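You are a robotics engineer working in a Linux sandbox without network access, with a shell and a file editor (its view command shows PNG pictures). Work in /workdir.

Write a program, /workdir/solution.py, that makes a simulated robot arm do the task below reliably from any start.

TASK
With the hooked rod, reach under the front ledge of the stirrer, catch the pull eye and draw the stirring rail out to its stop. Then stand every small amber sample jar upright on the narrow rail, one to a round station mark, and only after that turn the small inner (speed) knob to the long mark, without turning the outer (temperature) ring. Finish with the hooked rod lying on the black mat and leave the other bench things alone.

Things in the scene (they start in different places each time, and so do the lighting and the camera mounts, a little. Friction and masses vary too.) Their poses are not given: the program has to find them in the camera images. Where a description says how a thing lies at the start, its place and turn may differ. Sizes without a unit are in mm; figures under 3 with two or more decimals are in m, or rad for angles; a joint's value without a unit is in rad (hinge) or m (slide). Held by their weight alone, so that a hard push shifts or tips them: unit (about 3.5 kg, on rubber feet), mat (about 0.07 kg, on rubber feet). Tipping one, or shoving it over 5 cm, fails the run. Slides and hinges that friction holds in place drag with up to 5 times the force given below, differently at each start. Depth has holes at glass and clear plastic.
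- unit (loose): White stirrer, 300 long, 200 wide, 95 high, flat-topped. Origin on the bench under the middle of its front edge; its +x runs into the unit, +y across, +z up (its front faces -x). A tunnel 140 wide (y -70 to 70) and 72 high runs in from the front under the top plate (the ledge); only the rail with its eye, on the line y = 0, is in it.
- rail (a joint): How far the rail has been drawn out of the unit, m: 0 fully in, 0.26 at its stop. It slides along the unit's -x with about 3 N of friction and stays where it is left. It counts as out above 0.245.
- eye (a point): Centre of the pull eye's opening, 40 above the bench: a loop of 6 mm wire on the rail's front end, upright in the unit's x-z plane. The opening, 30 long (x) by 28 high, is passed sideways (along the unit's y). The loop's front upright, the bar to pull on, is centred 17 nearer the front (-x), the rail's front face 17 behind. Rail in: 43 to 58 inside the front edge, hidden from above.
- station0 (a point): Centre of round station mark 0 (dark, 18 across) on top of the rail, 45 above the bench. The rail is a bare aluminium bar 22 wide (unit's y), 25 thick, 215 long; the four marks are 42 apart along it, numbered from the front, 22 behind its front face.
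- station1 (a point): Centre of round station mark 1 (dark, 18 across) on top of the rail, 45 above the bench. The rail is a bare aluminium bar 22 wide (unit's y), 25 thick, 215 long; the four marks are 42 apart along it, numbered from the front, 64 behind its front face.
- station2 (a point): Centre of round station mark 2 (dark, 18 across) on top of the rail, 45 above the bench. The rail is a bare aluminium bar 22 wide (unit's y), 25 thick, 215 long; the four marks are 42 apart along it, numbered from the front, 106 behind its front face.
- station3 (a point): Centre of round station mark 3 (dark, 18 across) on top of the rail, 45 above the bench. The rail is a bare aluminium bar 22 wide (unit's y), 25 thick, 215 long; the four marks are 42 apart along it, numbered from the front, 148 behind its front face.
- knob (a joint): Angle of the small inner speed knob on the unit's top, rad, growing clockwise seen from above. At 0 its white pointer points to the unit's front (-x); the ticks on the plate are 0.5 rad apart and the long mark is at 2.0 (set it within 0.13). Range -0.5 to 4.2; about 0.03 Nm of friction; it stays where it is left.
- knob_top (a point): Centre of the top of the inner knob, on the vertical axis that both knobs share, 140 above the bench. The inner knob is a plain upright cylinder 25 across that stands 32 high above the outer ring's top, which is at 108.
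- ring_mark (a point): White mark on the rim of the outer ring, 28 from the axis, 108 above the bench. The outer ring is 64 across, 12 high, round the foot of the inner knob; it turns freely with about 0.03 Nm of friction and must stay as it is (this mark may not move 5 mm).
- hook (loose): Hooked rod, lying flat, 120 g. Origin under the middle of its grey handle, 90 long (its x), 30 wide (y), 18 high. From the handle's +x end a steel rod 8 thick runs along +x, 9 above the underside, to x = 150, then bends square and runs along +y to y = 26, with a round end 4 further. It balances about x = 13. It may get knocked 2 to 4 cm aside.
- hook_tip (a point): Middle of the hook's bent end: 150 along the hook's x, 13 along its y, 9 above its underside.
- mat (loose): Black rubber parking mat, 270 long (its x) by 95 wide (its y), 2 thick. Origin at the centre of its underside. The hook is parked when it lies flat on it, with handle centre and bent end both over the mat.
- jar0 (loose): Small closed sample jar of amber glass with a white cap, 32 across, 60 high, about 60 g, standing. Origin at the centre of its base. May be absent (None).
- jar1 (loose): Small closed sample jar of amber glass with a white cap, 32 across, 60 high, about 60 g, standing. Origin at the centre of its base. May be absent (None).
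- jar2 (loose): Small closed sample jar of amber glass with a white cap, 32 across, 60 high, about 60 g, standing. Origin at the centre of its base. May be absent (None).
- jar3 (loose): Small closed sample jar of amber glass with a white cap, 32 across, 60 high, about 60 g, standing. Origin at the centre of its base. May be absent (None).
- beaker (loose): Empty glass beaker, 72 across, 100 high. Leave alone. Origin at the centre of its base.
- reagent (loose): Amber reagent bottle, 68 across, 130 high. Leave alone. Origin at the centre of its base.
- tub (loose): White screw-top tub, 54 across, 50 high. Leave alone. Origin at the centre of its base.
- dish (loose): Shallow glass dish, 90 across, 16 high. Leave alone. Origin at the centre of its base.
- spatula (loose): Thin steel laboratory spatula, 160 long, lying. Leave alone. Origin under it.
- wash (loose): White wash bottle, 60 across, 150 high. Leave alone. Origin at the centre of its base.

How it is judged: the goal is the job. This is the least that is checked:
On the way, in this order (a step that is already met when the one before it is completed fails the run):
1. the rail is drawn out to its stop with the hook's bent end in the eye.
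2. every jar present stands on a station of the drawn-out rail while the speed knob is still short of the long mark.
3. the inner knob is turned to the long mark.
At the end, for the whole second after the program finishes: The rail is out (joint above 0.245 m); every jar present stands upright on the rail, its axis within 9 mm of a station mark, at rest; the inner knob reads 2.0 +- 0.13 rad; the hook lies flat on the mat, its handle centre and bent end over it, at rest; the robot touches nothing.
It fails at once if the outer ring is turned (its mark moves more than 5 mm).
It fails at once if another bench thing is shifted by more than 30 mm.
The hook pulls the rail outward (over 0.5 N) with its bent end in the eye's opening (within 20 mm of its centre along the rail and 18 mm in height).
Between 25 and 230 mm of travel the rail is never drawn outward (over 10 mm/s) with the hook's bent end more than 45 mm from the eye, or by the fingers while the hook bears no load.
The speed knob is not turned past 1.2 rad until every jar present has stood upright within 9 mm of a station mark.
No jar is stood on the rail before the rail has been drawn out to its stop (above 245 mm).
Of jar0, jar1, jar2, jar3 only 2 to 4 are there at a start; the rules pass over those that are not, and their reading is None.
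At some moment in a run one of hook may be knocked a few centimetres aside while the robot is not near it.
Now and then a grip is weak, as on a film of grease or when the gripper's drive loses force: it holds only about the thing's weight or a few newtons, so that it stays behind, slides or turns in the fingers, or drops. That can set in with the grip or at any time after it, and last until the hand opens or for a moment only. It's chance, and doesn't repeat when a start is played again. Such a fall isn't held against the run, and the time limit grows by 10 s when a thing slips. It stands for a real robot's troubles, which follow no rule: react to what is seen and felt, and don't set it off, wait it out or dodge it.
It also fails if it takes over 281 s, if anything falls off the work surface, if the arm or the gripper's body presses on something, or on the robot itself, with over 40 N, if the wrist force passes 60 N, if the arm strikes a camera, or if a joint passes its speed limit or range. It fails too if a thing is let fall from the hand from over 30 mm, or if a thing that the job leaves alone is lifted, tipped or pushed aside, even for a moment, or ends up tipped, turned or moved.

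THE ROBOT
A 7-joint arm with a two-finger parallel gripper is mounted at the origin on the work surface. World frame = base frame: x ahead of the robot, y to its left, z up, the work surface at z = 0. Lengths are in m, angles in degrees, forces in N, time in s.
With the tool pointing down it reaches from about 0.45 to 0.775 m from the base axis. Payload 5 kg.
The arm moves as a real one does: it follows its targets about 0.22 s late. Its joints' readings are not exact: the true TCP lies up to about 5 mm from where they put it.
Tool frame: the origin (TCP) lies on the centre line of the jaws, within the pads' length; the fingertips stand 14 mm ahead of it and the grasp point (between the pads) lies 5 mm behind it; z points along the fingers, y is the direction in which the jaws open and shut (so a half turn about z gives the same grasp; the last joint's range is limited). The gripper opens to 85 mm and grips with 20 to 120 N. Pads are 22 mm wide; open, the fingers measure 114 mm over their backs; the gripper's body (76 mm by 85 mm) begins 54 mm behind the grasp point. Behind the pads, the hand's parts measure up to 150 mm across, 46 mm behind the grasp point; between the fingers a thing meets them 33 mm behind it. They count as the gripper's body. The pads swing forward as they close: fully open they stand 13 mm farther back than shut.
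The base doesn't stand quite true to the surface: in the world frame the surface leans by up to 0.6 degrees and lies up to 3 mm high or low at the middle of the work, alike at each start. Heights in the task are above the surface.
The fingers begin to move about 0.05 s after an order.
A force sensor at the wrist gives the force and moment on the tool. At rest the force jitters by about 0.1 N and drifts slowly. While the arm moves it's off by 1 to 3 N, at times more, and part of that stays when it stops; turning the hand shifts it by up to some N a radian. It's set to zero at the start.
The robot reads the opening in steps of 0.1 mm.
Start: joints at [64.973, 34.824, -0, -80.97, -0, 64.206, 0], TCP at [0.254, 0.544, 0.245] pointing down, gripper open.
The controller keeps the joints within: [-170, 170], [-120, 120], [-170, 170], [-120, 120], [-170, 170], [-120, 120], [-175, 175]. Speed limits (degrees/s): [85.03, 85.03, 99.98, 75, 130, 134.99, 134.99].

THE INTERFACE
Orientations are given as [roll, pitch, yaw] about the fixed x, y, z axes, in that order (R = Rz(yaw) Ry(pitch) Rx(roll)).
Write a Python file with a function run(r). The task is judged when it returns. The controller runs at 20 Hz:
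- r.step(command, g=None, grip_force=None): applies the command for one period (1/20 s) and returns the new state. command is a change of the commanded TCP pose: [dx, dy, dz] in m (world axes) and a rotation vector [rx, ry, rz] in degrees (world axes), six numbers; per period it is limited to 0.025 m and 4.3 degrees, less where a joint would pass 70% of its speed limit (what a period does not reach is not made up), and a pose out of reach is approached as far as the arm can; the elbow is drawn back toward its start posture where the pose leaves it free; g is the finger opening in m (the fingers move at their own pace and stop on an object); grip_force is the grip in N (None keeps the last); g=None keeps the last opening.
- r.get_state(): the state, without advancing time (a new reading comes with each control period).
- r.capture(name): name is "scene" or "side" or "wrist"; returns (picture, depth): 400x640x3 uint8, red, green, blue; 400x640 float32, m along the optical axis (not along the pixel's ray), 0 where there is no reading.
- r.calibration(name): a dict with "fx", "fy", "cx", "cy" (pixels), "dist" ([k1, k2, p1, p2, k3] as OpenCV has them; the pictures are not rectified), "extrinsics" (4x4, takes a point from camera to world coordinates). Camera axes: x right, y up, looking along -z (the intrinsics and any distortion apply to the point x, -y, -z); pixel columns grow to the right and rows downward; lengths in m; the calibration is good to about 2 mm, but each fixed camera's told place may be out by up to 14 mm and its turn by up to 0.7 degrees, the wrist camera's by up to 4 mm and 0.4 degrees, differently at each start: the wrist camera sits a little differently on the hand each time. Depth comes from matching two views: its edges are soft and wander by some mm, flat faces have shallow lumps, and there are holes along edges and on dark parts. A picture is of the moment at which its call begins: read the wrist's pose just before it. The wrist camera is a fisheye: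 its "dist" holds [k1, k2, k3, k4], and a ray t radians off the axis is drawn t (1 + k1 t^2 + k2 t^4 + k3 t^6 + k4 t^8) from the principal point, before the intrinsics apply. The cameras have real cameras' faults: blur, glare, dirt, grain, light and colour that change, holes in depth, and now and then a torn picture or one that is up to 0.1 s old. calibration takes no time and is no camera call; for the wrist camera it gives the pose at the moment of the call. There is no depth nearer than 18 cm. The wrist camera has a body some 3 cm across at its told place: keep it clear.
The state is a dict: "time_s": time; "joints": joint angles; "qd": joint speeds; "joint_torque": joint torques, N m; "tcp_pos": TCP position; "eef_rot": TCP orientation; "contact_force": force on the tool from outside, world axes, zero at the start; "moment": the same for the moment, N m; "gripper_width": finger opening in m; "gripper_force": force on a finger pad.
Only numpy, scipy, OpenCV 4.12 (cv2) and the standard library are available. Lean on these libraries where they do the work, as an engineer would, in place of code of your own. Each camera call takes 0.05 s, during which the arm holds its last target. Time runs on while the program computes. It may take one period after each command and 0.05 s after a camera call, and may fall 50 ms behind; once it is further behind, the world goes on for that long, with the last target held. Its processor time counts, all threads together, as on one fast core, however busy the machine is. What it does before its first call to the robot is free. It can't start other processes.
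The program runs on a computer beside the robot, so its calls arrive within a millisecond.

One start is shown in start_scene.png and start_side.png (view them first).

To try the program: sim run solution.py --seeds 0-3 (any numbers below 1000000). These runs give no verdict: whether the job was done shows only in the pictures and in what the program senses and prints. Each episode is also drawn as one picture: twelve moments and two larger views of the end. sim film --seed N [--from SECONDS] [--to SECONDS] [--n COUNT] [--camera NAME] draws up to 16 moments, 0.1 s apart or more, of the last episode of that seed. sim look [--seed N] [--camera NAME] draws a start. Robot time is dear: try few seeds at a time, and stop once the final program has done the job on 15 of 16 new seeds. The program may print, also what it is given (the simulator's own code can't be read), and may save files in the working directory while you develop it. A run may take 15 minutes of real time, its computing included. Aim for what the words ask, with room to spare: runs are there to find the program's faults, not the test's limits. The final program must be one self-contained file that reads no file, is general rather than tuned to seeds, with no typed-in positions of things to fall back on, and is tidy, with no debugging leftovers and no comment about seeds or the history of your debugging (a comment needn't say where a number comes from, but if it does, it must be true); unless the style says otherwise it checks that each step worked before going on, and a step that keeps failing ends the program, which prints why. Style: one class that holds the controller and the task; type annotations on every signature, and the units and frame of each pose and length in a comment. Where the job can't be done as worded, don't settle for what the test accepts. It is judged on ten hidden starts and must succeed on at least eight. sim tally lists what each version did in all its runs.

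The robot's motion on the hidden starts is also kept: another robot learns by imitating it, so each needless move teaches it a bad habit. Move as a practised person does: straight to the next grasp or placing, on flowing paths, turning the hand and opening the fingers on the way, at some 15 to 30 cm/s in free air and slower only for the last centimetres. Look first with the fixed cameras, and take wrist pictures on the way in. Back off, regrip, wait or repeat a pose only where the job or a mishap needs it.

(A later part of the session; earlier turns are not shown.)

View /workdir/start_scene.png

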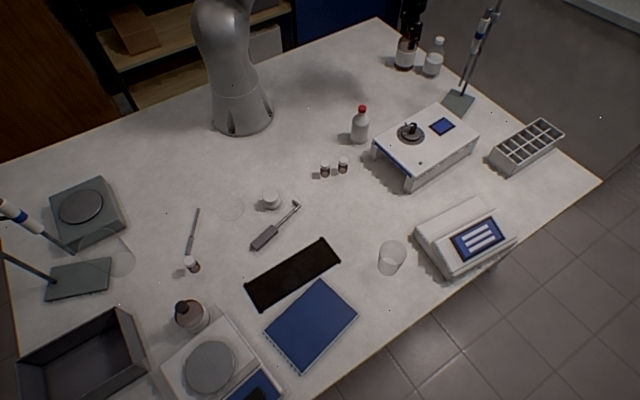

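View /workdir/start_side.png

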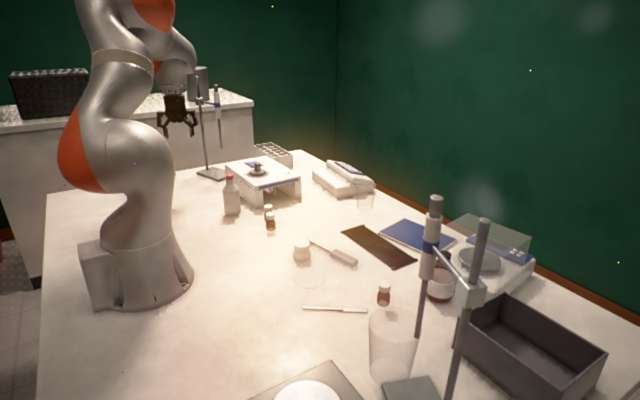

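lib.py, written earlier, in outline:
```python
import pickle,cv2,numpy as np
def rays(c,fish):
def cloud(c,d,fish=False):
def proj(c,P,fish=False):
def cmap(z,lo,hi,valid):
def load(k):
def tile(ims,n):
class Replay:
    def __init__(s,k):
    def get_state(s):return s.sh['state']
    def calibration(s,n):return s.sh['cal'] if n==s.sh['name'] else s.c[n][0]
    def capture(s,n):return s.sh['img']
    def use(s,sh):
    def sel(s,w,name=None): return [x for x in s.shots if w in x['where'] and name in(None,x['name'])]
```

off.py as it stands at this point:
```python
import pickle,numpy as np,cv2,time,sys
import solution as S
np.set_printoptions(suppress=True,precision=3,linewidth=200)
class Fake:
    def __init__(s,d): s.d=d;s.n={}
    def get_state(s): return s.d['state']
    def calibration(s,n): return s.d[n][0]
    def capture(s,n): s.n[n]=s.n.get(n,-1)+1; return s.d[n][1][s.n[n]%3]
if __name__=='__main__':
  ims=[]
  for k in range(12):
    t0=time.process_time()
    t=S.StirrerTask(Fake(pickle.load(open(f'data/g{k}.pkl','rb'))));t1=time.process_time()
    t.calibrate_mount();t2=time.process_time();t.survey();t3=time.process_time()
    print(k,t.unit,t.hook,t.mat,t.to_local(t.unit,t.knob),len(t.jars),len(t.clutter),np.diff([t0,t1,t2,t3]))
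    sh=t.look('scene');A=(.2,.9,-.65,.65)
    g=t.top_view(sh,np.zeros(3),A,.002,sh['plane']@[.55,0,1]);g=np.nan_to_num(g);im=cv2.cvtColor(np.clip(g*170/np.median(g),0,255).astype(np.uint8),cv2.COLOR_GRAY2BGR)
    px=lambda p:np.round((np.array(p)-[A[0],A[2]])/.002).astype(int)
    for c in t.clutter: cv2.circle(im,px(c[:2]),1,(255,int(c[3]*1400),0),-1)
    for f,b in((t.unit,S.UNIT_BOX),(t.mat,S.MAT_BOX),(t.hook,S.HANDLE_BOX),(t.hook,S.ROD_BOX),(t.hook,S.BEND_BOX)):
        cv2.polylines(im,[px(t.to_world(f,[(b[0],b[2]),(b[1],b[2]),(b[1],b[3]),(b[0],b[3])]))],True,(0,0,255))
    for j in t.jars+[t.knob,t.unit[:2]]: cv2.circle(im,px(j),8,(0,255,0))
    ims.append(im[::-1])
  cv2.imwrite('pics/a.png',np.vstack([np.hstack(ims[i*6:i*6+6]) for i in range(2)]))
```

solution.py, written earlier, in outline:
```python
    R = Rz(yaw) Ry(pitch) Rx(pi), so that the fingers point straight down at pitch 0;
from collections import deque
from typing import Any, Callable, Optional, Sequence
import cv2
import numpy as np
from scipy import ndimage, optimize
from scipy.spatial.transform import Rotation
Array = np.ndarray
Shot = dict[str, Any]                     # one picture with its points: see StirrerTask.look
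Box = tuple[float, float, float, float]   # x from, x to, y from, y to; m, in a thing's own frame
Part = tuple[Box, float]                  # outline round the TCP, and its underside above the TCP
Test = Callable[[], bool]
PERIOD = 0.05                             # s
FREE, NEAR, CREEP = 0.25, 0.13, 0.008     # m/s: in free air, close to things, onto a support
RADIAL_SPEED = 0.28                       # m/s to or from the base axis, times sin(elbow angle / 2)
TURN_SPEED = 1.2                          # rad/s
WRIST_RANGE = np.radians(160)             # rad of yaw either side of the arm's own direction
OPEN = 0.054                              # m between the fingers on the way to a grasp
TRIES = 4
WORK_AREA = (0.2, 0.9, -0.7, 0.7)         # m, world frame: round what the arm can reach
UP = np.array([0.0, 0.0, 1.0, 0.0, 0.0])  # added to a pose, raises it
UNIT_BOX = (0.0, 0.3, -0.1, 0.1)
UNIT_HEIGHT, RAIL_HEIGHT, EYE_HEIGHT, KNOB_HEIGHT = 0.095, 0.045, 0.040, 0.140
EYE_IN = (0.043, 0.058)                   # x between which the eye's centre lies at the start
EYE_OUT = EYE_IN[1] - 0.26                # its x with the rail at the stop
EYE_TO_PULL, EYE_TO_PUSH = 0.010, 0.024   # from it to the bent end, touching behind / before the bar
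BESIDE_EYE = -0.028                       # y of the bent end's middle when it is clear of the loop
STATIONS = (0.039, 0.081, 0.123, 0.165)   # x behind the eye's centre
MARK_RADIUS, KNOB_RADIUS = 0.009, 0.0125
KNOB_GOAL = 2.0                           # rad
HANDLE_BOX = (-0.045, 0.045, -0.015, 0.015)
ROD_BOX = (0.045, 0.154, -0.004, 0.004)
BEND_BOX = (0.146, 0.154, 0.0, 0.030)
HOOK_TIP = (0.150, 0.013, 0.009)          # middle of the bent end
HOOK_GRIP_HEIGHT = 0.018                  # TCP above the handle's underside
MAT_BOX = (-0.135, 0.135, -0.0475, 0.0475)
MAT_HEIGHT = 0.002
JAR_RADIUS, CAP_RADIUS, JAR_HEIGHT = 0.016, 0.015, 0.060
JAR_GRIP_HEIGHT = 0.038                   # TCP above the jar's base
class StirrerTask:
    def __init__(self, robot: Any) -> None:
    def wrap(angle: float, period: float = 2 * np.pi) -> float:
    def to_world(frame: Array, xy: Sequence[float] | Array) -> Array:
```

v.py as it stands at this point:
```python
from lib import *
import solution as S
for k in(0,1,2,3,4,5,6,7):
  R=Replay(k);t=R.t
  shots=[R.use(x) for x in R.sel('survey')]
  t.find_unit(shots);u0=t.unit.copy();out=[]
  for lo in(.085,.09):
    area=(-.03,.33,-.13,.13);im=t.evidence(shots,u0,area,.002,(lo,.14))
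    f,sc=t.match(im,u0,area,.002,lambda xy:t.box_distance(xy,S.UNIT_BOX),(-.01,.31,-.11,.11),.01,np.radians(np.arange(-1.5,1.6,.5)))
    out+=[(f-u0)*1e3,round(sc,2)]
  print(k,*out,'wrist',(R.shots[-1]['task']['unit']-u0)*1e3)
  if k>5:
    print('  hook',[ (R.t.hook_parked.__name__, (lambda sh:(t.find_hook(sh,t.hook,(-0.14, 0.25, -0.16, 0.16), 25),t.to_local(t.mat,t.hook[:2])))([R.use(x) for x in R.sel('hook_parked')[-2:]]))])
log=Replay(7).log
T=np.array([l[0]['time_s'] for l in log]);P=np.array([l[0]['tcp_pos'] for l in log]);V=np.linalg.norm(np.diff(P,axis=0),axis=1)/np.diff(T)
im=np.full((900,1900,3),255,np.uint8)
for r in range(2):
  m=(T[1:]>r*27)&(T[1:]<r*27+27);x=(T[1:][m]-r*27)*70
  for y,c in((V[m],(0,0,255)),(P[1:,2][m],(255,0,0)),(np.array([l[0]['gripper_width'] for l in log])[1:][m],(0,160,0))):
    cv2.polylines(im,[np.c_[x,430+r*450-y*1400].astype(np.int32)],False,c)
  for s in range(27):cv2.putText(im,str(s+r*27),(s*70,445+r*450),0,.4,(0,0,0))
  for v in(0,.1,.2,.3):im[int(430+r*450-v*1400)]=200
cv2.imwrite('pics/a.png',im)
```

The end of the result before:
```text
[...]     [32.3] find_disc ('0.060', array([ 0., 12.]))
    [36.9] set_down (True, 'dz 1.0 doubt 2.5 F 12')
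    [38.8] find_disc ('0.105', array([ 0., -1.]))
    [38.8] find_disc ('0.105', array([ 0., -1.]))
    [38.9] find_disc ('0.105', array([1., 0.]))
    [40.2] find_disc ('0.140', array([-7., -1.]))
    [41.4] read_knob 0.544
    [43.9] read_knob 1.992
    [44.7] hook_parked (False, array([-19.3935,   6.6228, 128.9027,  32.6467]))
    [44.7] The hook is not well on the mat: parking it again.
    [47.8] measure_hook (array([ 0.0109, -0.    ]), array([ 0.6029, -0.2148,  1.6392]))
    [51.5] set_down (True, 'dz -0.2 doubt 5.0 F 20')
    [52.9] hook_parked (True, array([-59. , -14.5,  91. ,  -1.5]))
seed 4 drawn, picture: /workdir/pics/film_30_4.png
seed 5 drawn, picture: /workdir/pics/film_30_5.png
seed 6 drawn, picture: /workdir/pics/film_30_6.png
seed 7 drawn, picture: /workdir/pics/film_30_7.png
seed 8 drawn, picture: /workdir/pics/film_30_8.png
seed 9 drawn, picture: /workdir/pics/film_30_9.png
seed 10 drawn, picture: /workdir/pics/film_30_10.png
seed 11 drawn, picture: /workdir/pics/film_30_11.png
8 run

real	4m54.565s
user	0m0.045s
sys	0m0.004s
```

```bash
cd /workdir; cat > v.py <<'E'
from lib import *
def lab(sh,k): return cv2.putText(cv2.resize(show(sh['img'][0]),(480,300),interpolation=cv2.INTER_AREA),'r%d %.1f'%(k,sh['state']['time_s']),(5,20),0,.7,(0,0,255),2)
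ims=[]
def pick(k,ts):
    R=Replay(k)
    for t in ts: ims.append(lab(min(R.shots,key=lambda s:abs(s['state']['time_s']-t)),k))
    return R
def trace(R,a,b,n=1):
    for st,sent,g,w in R.log[::n]:
        if a<st['time_s']<b: print('%.2f'%st['time_s'],st['tcp_pos']*1e3,st['contact_force'].round(1),'w %.1f gf %.0f'%(st['gripper_width']*1e3,st['gripper_force']),w[1:3])
R=pick(10,[18.2,19.9,24.4,26.2,28.2,30]);
R=pick(11,[56.4]);trace(R,57.9,59)
R=pick(9,[8.7,53,53.1]);trace(R,6.1,7.1);trace(R,10.2,11.1)
R=pick(8,[35]);
R=pick(12,[25.1,26.7,28.5]);trace(R,26.5,31.5,3)
R=pick(14,[24.7,26.2,29]);trace(R,26,27.2)
R=pick(11,[32.8,35,34.9])
cv2.imwrite('pics/a.png',tile(ims,4))
E
python3 v.py; sim film --seed 4 --from 9 --to 25 --n 16; sim film --seed 10 --from 26 --to 29.5 --n 12 --camera wrist;  sim film --seed 8 --from 26 --to 32 --n 12 --camera wrist; sim tally
```

View /workdir/pics/a.png

```text
57.91 [ 726.055  -297.02     42.7298] [-0.1 -0.5 -0.8] w 42.0 gf 0 ['settle', 'descend']
57.96 [ 726.0063 -297.0014   37.4846] [-0.7 -0.7 -1.2] w 42.0 gf 0 ['settle', 'descend']
58.01 [ 725.9599 -296.9811   33.1077] [-0.  -0.6 -0.6] w 42.0 gf 0 ['settle', 'descend']
58.06 [ 725.919  -296.9664   29.7374] [-0.3 -0.4 -0.8] w 42.0 gf 0 ['settle', 'descend']
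58.11 [ 726.1546 -296.9738   27.8939] [-12.9   6.   39.1] w 42.0 gf 18 ['settle', 'descend']
58.16 [ 726.3491 -296.9881   27.6631] [-20.4   9.3  58.1] w 42.0 gf 29 ['settle', 'descend']
6.12 [ 576.0737 -141.5683   22.5751] [-0.7  0.1 -0.1] w 54.0 gf 0 ['settle', 'descend']
6.17 [ 576.0836 -141.5706   22.163 ] [-0.4  0.3  0. ] w 54.0 gf 0 ['grip', 'pick_hook']
6.22 [ 576.0912 -141.5719   21.9016] [-0.5  0.  -0. ] w 48.2 gf 0 ['grip', 'pick_hook']
6.28 [ 576.0966 -141.575    21.7394] [-0.5  0.2  0.2] w 40.8 gf 0 ['grip', 'pick_hook']
6.33 [ 576.1001 -141.5772   21.639 ] [-0.5  0.3  0. ] w 33.3 gf 0 ['grip', 'pick_hook']
6.38 [ 576.2294 -141.6039   21.7252] [-0.8  0.2  7.2] w 29.4 gf 26 ['grip', 'pick_hook']
6.42 [ 576.2532 -141.6107   21.7114] [-1.5  0.5  6.9] w 29.4 gf 25 ['grip', 'pick_hook']
6.47 [ 576.2528 -141.61     21.707 ] [-1.5  0.5  7.3] w 29.4 gf 26 ['advance', 'move']
6.53 [ 576.4917 -141.6565   22.0593] [-1.7  0.5 13.2] w 27.3 gf 99 ['advance', 'move']
6.58 [ 576.3993 -141.6339   22.1225] [-0.3  0.2 -0.4] w 27.3 gf 98 ['advance', 'move']
6.62 [ 576.1036 -141.5734   22.6429] [-0.8 -0.2 -2.2] w 29.2 gf 34 ['advance', 'move']
6.67 [ 576.0003 -141.5466   24.0974] [-0.8  0.1 -1.5] w 29.9 gf 5 ['advance', 'move']
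6.72 [ 575.9895 -141.5473   26.5786] [-0.4  0.5 -1.2] w 29.9 gf 3 ['advance', 'move']
6.78 [ 576.0315 -141.431    30.032 ] [-0.6 -0.3 -0.6] w 29.9 gf 2 ['advance', 'move']
6.83 [ 576.2181 -140.738    34.0833] [-0.8 -1.2  0.1] w 29.9 gf 1 ['advance', 'move']
6.88 [ 576.6622 -138.8778   38.2206] [-0.6 -1.6  0.5] w 24.1 gf 0 ['advance', 'move']
6.92 [ 577.3951 -135.3973   41.9772] [-0.6 -1.7  1.1] w 16.0 gf 0 ['advance', 'move']
6.97 [ 578.4901 -130.0036   45.0343] [-1.  -1.9  1.5] w 8.0 gf 0 ['halt', 'move']
7.03 [ 579.7471 -123.7832   47.0409] [-0.4  3.4  1.5] w 0.8 gf 0 ['release', 'let_go_of_hook']
7.08 [ 580.3275 -120.9263   47.5306] [-0.3  4.2  1.3] w 6.8 gf 0 ['release', 'let_go_of_hook']
10.22 [ 576.1547 -141.9128   22.2972] [-0.8 -0.1  0.5] w 54.0 gf 0 ['grip', 'pick_hook']
10.28 [ 576.1621 -141.9158   22.0373] [-0.5  0.1  0.1] w 48.2 gf 0 ['grip', 'pick_hook']
10.32 [ 576.1683 -141.9158   21.8758] [-0.8 -0.1  0. ] w 40.8 gf 0 ['grip', 'pick_hook']
10.38 [ 576.1711 -141.9163   21.773 ] [-0.7  0.   0.2] w 33.3 gf 0 ['grip', 'pick_hook']
10.43 [ 576.2955 -141.9418   21.8601] [-1.  -0.2  7. ] w 29.4 gf 25 ['grip', 'pick_hook']
10.47 [ 576.3201 -141.9495   21.848 ] [-1.5  0.   7.2] w 29.4 gf 25 ['grip', 'pick_hook']
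10.53 [ 576.3214 -141.9503   21.8453] [-1.8  0.3  7.8] w 29.4 gf 25 ['advance', 'move']
10.57 [ 576.5638 -141.998    22.1978] [-1.6  0.3 13.8] w 27.3 gf 98 ['advance', 'move']
10.62 [ 576.4651 -141.9823   22.2521] [-0.2 -0.  -0.5] w 27.3 gf 98 ['advance', 'move']
10.68 [ 576.1685 -141.9144   22.7724] [-0.9 -0.2 -1.8] w 29.2 gf 34 ['advance', 'move']
10.72 [ 576.0724 -141.8907   24.2324] [-0.8 -0.1 -1.5] w 29.9 gf 5 ['advance', 'move']
10.78 [ 576.0586 -141.8877   26.7134] [-0.8 -0.4 -1.8] w 29.9 gf 4 ['advance', 'move']
10.82 [ 576.1008 -141.77     30.164 ] [-0.7 -0.7 -1.1] w 29.9 gf 3 ['advance', 'move']
10.88 [ 576.2863 -141.082    34.2156] [-0.9 -1.4 -0. ] w 29.8 gf 1 ['advance', 'move']
10.93 [ 576.729  -139.22     38.3512] [-0.9 -1.3  0.9] w 22.9 gf 0 ['advance', 'move']
10.97 [ 577.461  -135.7353   42.1065] [-1.2 -2.   0.7] w 14.9 gf 0 ['advance', 'move']
11.03 [ 578.5559 -130.3399   45.1631] [-1.8 -1.3  1.7] w 6.8 gf 0 ['halt', 'move']
11.07 [ 579.8074 -124.1227   47.1646] [-0.3  3.3  1.8] w 0.5 gf 0 ['release', 'let_go_of_hook']
26.57 [491.2934  70.7591  38.975 ] [ 0.5  0.3 -0.1] w 40.8 gf 0 ['grip', 'pick_jar']
26.73 [491.3962  70.7649  38.8792] [-1.  -0.4 10.4] w 30.2 gf 21 ['grip', 'pick_jar']
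26.93 [491.3318  70.7624  39.2178] [ 0.5 -0.  -1.1] w 30.2 gf 20 ['advance', 'move']
27.07 [491.207   70.7592  44.8562] [ 0.6 -0.7 -1.2] w 30.2 gf 20 ['advance', 'move']
27.23 [493.257   71.812   58.5356] [ 0.2 -0.5 -0.9] w 30.2 gf 20 ['advance', 'move']
27.38 [504.4528  77.7324  77.0544] [ 0.2 -0.7 -1.4] w 30.2 gf 20 ['advance', 'move']
27.52 [524.5587  88.5056  95.8508] [ 0.4 -0.7 -0.5] w 30.1 gf 20 ['advance', 'move']
27.68 [548.7168 101.6237 110.2014] [1.3 0.9 0.9] w 30.1 gf 20 ['advance', 'place_jar']
27.82 [566.4191 111.5229 115.6868] [2.3 1.  0.3] w 30.1 gf 20 ['advance', 'place_jar']
28.02 [573.7722 115.7496 110.3266] [ 0.7  0.3 -0.9] w 30.1 gf 20 ['advance', 'move']
28.18 [574.7908 116.3657 108.8987] [ 0.5  0.1 -1.1] w 30.1 gf 20 ['settle', 'set_down']
28.32 [575.1667 116.5365 113.1691] [ 0.8 -0.3 -0.5] w 30.1 gf 20 ['settle', 'set_down']
28.48 [575.2781 116.5596 116.1315] [ 0.7 -0.3 -0.6] w 30.1 gf 20 ['advance', 'move']
28.62 [575.2675 116.591  116.9202] [ 0.6 -0.  -0.3] w 30.1 gf 20 ['advance', 'move']
28.77 [575.2674 116.5924 116.6134] [ 0.2 -0.1 -0.6] w 30.1 gf 20 ['advance', 'move']
28.93 [575.2582 116.5928 115.6856] [ 0.7 -0.1 -0.9] w 30.1 gf 20 ['advance', 'move']
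29.07 [575.2575 116.5923 114.5549] [ 0.5 -0.  -0.7] w 30.1 gf 20 ['advance', 'move']
29.23 [575.2551 116.5901 113.3708] [ 0.6 -0.1 -0.7] w 30.1 gf 20 ['advance', 'move']
29.38 [575.2557 116.5928 112.1774] [ 0.5 -0.  -0.8] w 30.1 gf 20 ['advance', 'move']
29.52 [575.2553 116.5908 110.9776] [ 0.5 -0.1 -0.8] w 30.1 gf 20 ['advance', 'move']
29.68 [575.2537 116.5919 109.7772] [ 0.4 -0.4 -0.6] w 30.1 gf 20 ['advance', 'move']
29.82 [575.254  116.5936 108.5766] [ 0.7 -0.4 -0.8] w 30.1 gf 20 ['advance', 'move']
29.98 [575.2554 116.5923 107.3774] [ 0.5 -0.2 -0.5] w 30.1 gf 20 ['advance', 'move']
30.12 [575.257  116.5922 106.1795] [ 0.3 -0.1 -0.3] w 30.1 gf 20 ['advance', 'move']
30.27 [575.2573 116.5914 104.979 ] [ 0.4 -0.2 -0.6] w 30.1 gf 20 ['advance', 'move']
30.43 [575.2549 116.5915 103.7791] [ 0.7  0.  -0.5] w 30.1 gf 20 ['advance', 'move']
30.57 [575.2542 116.5931 102.5769] [ 0.8 -0.  -0.7] w 30.1 gf 20 ['advance', 'move']
30.73 [575.2566 116.5908 101.379 ] [ 0.8  0.2 -0.9] w 30.1 gf 20 ['advance', 'move']
30.88 [575.2569 116.589  100.1783] [ 0.6 -0.1 -0.8] w 30.1 gf 20 ['advance', 'move']
31.02 [575.256  116.5919  98.9791] [ 0.7 -0.2 -1. ] w 30.1 gf 20 ['advance', 'move']
31.18 [575.257  116.5938  97.78  ] [ 0.7 -0.1 -0.8] w 30.1 gf 20 ['advance', 'move']
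31.32 [575.255  116.5905  96.5786] [ 0.5 -0.4 -0.6] w 30.1 gf 20 ['advance', 'move']
26.01 [446.0374  93.0676  39.825 ] [ 0.1 -0.2 -0. ] w 54.0 gf 0 ['settle', 'descend']
26.06 [446.0415  93.0666  39.3048] [-0.1 -0.  -0.1] w 54.0 gf 0 ['grip', 'pick_jar']
26.11 [446.0489  93.0715  38.9791] [-0.1 -0.1 -0.3] w 48.2 gf 0 ['grip', 'pick_jar']
26.16 [446.0529  93.0732  38.7752] [ 0.1 -0.4 -0.2] w 40.8 gf 0 ['grip', 'pick_jar']
26.21 [446.0552  93.0715  38.6462] [ 0.  -0.3 -0.1] w 33.3 gf 0 ['grip', 'pick_jar']
26.26 [446.1181  93.0889  38.6691] [-2.3 -0.7 13.2] w 30.1 gf 20 ['grip', 'pick_jar']
26.31 [446.1459  93.091   38.6772] [-2.  -0.7 12.4] w 30.1 gf 20 ['grip', 'pick_jar']
26.41 [446.1536  93.0949  38.6554] [ 1.6 -0.2  0.8] w 30.0 gf 21 ['advance', 'move']
26.46 [446.0974  93.0829  38.6066] [ 0.1 -0.3  0.1] w 30.0 gf 20 ['advance', 'move']
26.51 [446.0443  93.0696  38.9471] [ 0.  -0.3 -0.8] w 31.2 gf 5 ['advance', 'move']
26.56 [446.002   93.0594  39.953 ] [ 0.2 -0.4 -1.1] w 31.2 gf 4 ['advance', 'move']
26.61 [445.9859  93.053   41.8217] [ 0.3 -0.3 -1.4] w 31.1 gf 2 ['advance', 'move']
26.66 [446.0175  93.0577  44.6882] [ 0.2 -0.1 -1.3] w 30.0 gf 3 ['advance', 'move']
26.71 [446.1459  93.0404  48.4457] [-0.4 -0.6 -1.1] w 30.0 gf 4 ['advance', 'move']
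26.76 [446.888   93.1085  52.8502] [-1.1 -0.6 -0.8] w 30.0 gf 4 ['advance', 'move']
26.81 [448.751   93.2407  57.6016] [-1.5 -0.3 -0.7] w 30.0 gf 4 ['advance', 'move']
26.86 [452.1163  93.4634  62.4743] [-2.2 -0.6 -1.1] w 29.9 gf 4 ['advance', 'move']
26.91 [457.2585  93.795   67.3363] [-1.7 -0.9 -0.5] w 29.8 gf 4 ['advance', 'move']
26.96 [464.2523  94.236   72.1867] [-2.  -0.6 -0.7] w 29.5 gf 4 ['advance', 'move']
27.01 [472.7524  94.7648  77.0459] [-1.6 -1.   0.2] w 25.0 gf 0 ['advance', 'move']
27.06 [482.3091  95.3479  81.9178] [-0.5 -1.4  0.9] w 17.1 gf 0 ['advance', 'move']
27.11 [492.5587  95.9559  86.8019] [-0.3 -0.1 -0.4] w 9.0 gf 0 ['halt', 'move']
27.16 [502.0492  96.5041  91.1916] [4.4 0.1 2.4] w 1.2 gf 0 ['release', 'load_rail']
picture: /workdir/pics/part_1_4.png
picture: /workdir/pics/part_2_10.png
picture: /workdir/pics/part_3_8.png
version 1, grab.py: 12 runs, on seeds 0-11; peak wrist force 0 N, highest fall 0 mm, largest shift of a thing to be left alone 0 mm
version 2, ex1.py: 1 runs, on seeds 0; peak wrist force 1 N, highest fall 0 mm, largest shift of a thing to be left alone 0 mm
version 3, dev.py: 1 runs, on seeds 0; peak wrist force 76 N, highest fall 0 mm, largest shift of a thing to be left alone 20 mm
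version 4, dev.py: 1 runs, on seeds 1; peak wrist force 47 N, highest fall 0 mm, largest shift of a thing to be left alone 1 mm
version 5, dev.py: 2 runs, on seeds 0,4; peak wrist force 22 N, highest fall 0 mm, largest shift of a thing to be left alone 17 mm
version 6, dev.py: 3 runs, on seeds 4-6; peak wrist force 12 N, highest fall 0 mm, largest shift of a thing to be left alone 0 mm
version 7, dev.py: 2 runs, on seeds 2-3; peak wrist force 24 N, highest fall 0 mm, largest shift of a thing to be left alone 2 mm
version 8, dev.py: 8 runs, on seeds 4-11; peak wrist force 62 N, highest fall 0 mm, largest shift of a thing to be left alone 7 mm
The program as it stands hasn't run.
```

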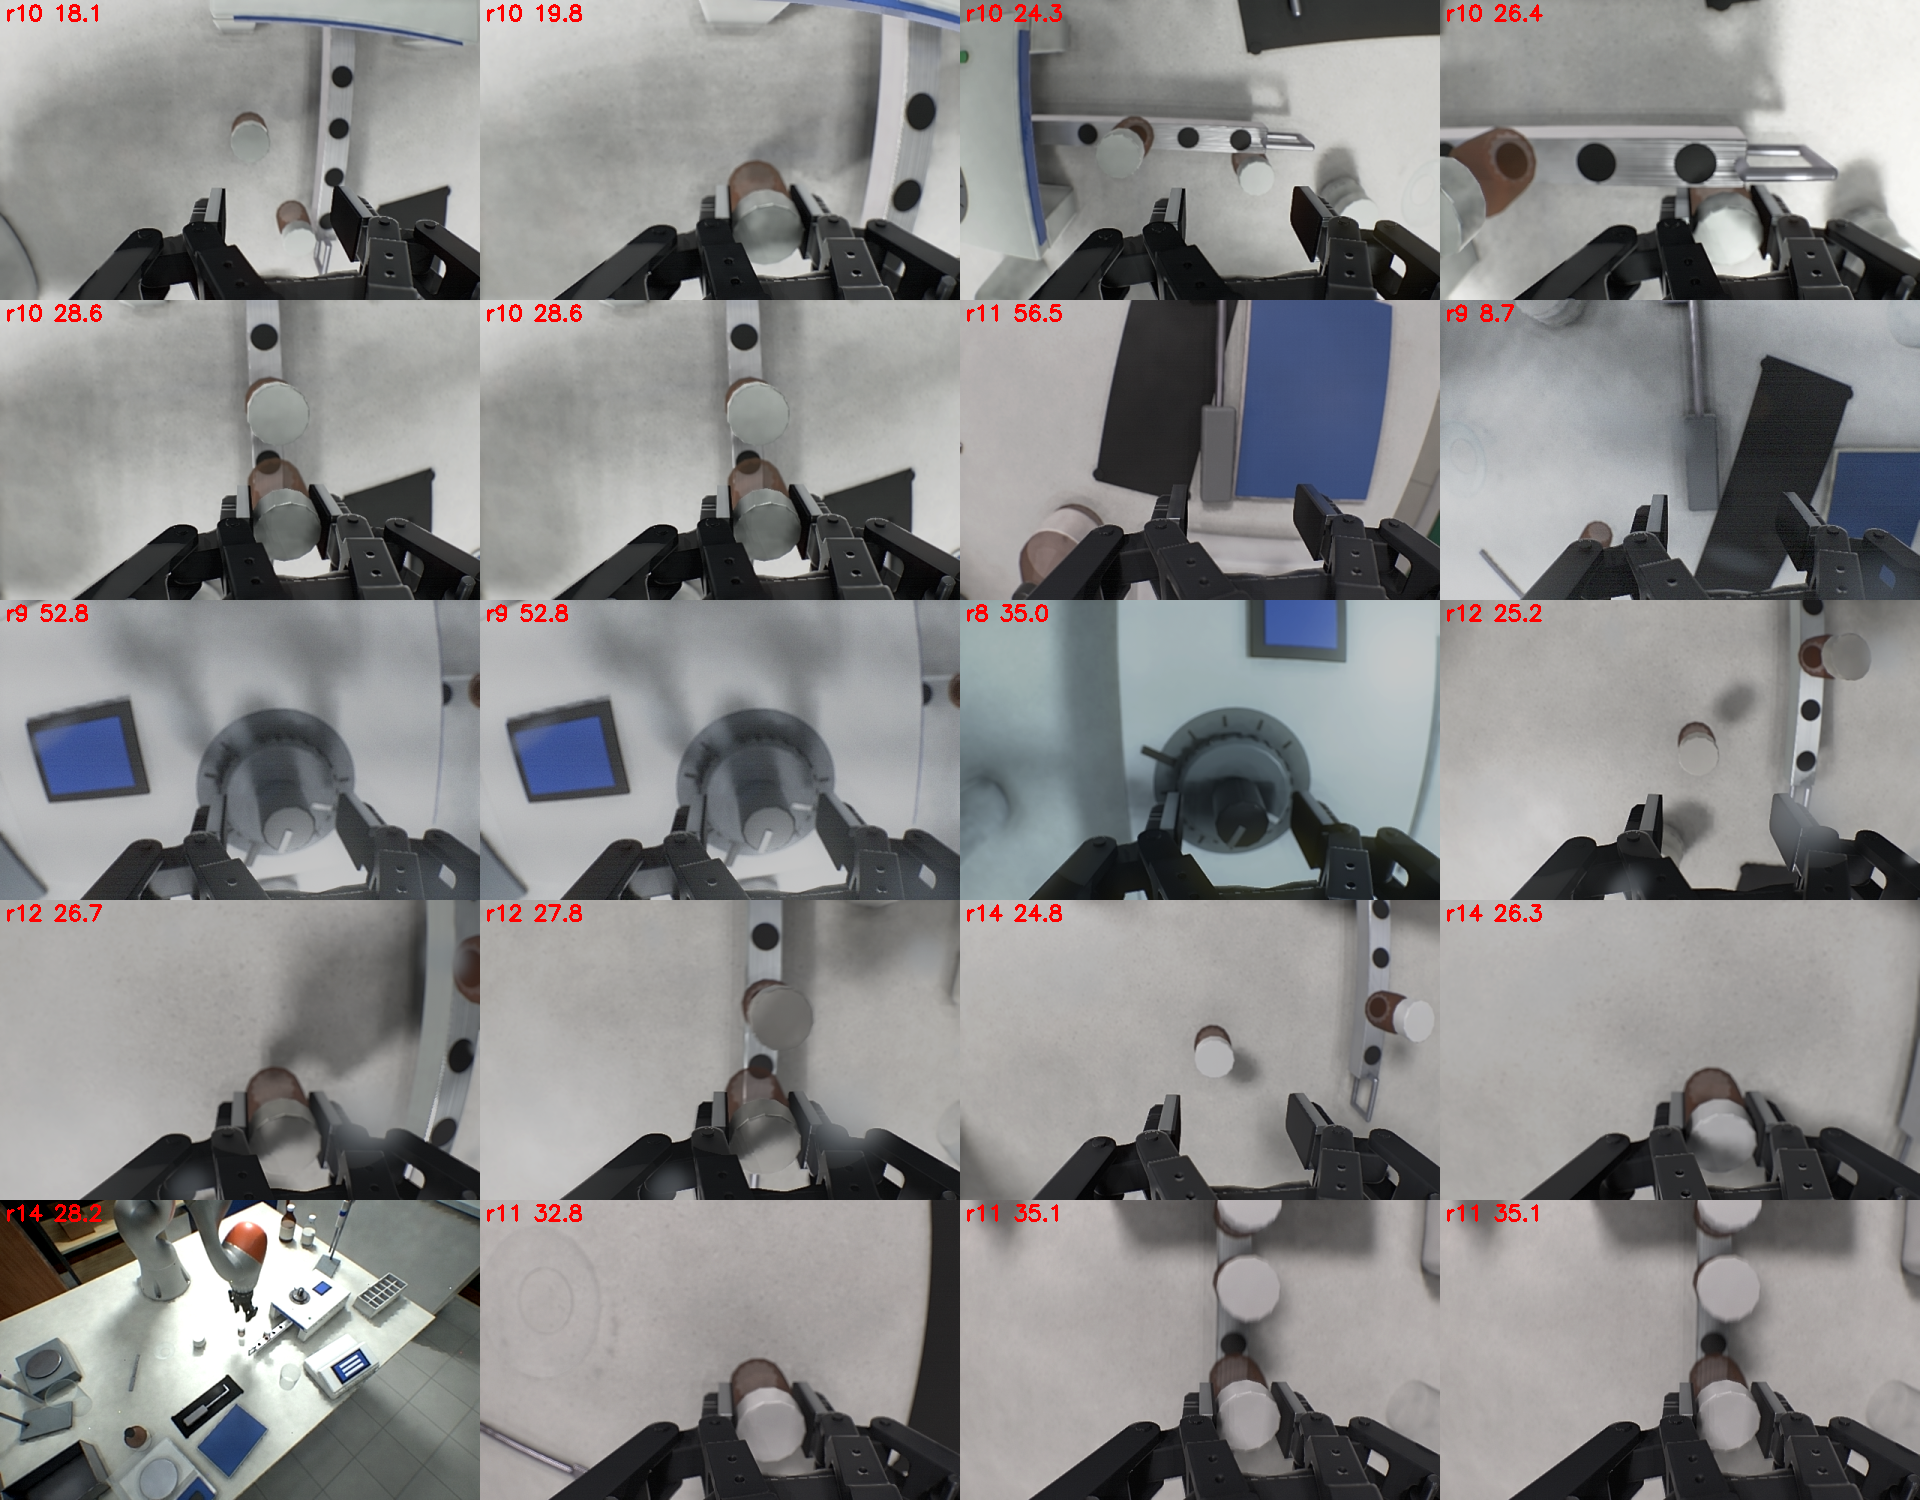

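```bash
cd /workdir; cat > v.py <<'E'
from lib import *
from off import Fake
import solution as S
ims=[];caps=[]
for k in range(6,16):
  R=Replay(k);t=R.t
  kn=R.sel('read_knob')
  for sh in kn[:1]+kn[-1:]:
    s=R.use(sh);v=t.top_view(s,np.array([*t.knob,t.unit[2]]),(-.016,.016)*2,.0002,t.bench(t.knob)+.14)
    ims.append(np.clip(v[...,::-1]*120/np.percentile(v,70),0,255).astype(np.uint8))
  for sh in R.sel('place_jar'):
    s=R.use(sh);v=t.top_view(s,s['hand'][[0,1,3]],(-.035,.045,-.02,.03),.0005,s['hand'][2]);v=np.nan_to_num(v)
    v=np.clip(v[...,::-1]*150/np.percentile(v,80),0,255).astype(np.uint8).transpose(1,0,2)[::-1].copy()
    e=t.cap_edge(s);v[int((.045-e)/.0005),:15]=(0,0,255);caps.append(v)
a=tile(ims,11);b=tile(caps,18);w=max(a.shape[1],b.shape[1])
cv2.imwrite('pics/a.png',np.vstack([np.pad(x,((0,0),(0,w-x.shape[1]),(0,0))) for x in(a,b)]))
R=Replay(11);s=R.use(R.sel('pick_hook')[-1]);m=np.linalg.norm(s['xy']-[.78,-.22],axis=1)<.03;print('notebook',np.median(s['height'][m]))
for k in range(12):
    t=S.StirrerTask(Fake(pickle.load(open(f'data/g{k}.pkl','rb'))));t.survey()
    c=t.clutter;c=c[(c[:,3]>.04)&(c[:,3]<.06)&(abs(c[:,1]+.06)<.1)&(c[:,0]<.6)]
    print(k,'yaw %.0f'%np.degrees(t.unit[2]-np.pi/2),'tub',(t.to_local(t.unit,c[:,:2].mean(0))*1e3).round(),'jars',*[(t.to_local(t.unit,j[:2])*1e3).round() for j in t.jars])
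E
python3 v.py
```

View /workdir/pics/a.png

```text
notebook 0.010486782
0 yaw 3 tub [-330.  160.] jars [-488.  171.] [-209.   85.] [-68.  63.] [-689.   65.]
1 yaw 4 tub [-329.  162.] jars [-128.  113.] [-648.   71.] [-538.   55.]
2 yaw -5 tub [-308.  105.] jars [-91. 154.] [-428.  104.] [-156.   92.] [-614.  -43.]
3 yaw 11 tub [-315.  151.] jars [-145.  111.] [-453.  158.] [-239.   66.]
4 yaw -9 tub [-289.   75.] jars [-92.  68.] [-154.   11.] [-574. -127.]
5 yaw 1 tub [-317.  138.] jars [-161.  125.] [-120.   75.] [-658.   70.] [-509.   64.]
6 yaw -3 tub [-234.  135.] jars [-104.  119.] [-461.   49.] [-565.    1.]
7 yaw -5 tub [-318.  149.] jars [-501.  105.] [-539.   20.]
8 yaw 8 tub [-281.  124.] jars [-125.  126.] [-167.   86.] [-603.  140.]
9 yaw 12 tub [-295.  207.] jars [-499.  207.] [-161.  125.] [-582.  161.]
10 yaw 4 tub [-325.  188.] jars [-91. 144.] [-168.  133.]
11 yaw -4 tub [-369.   60.] jars [-180.  106.] [-461.   62.] [-259.   69.]
```

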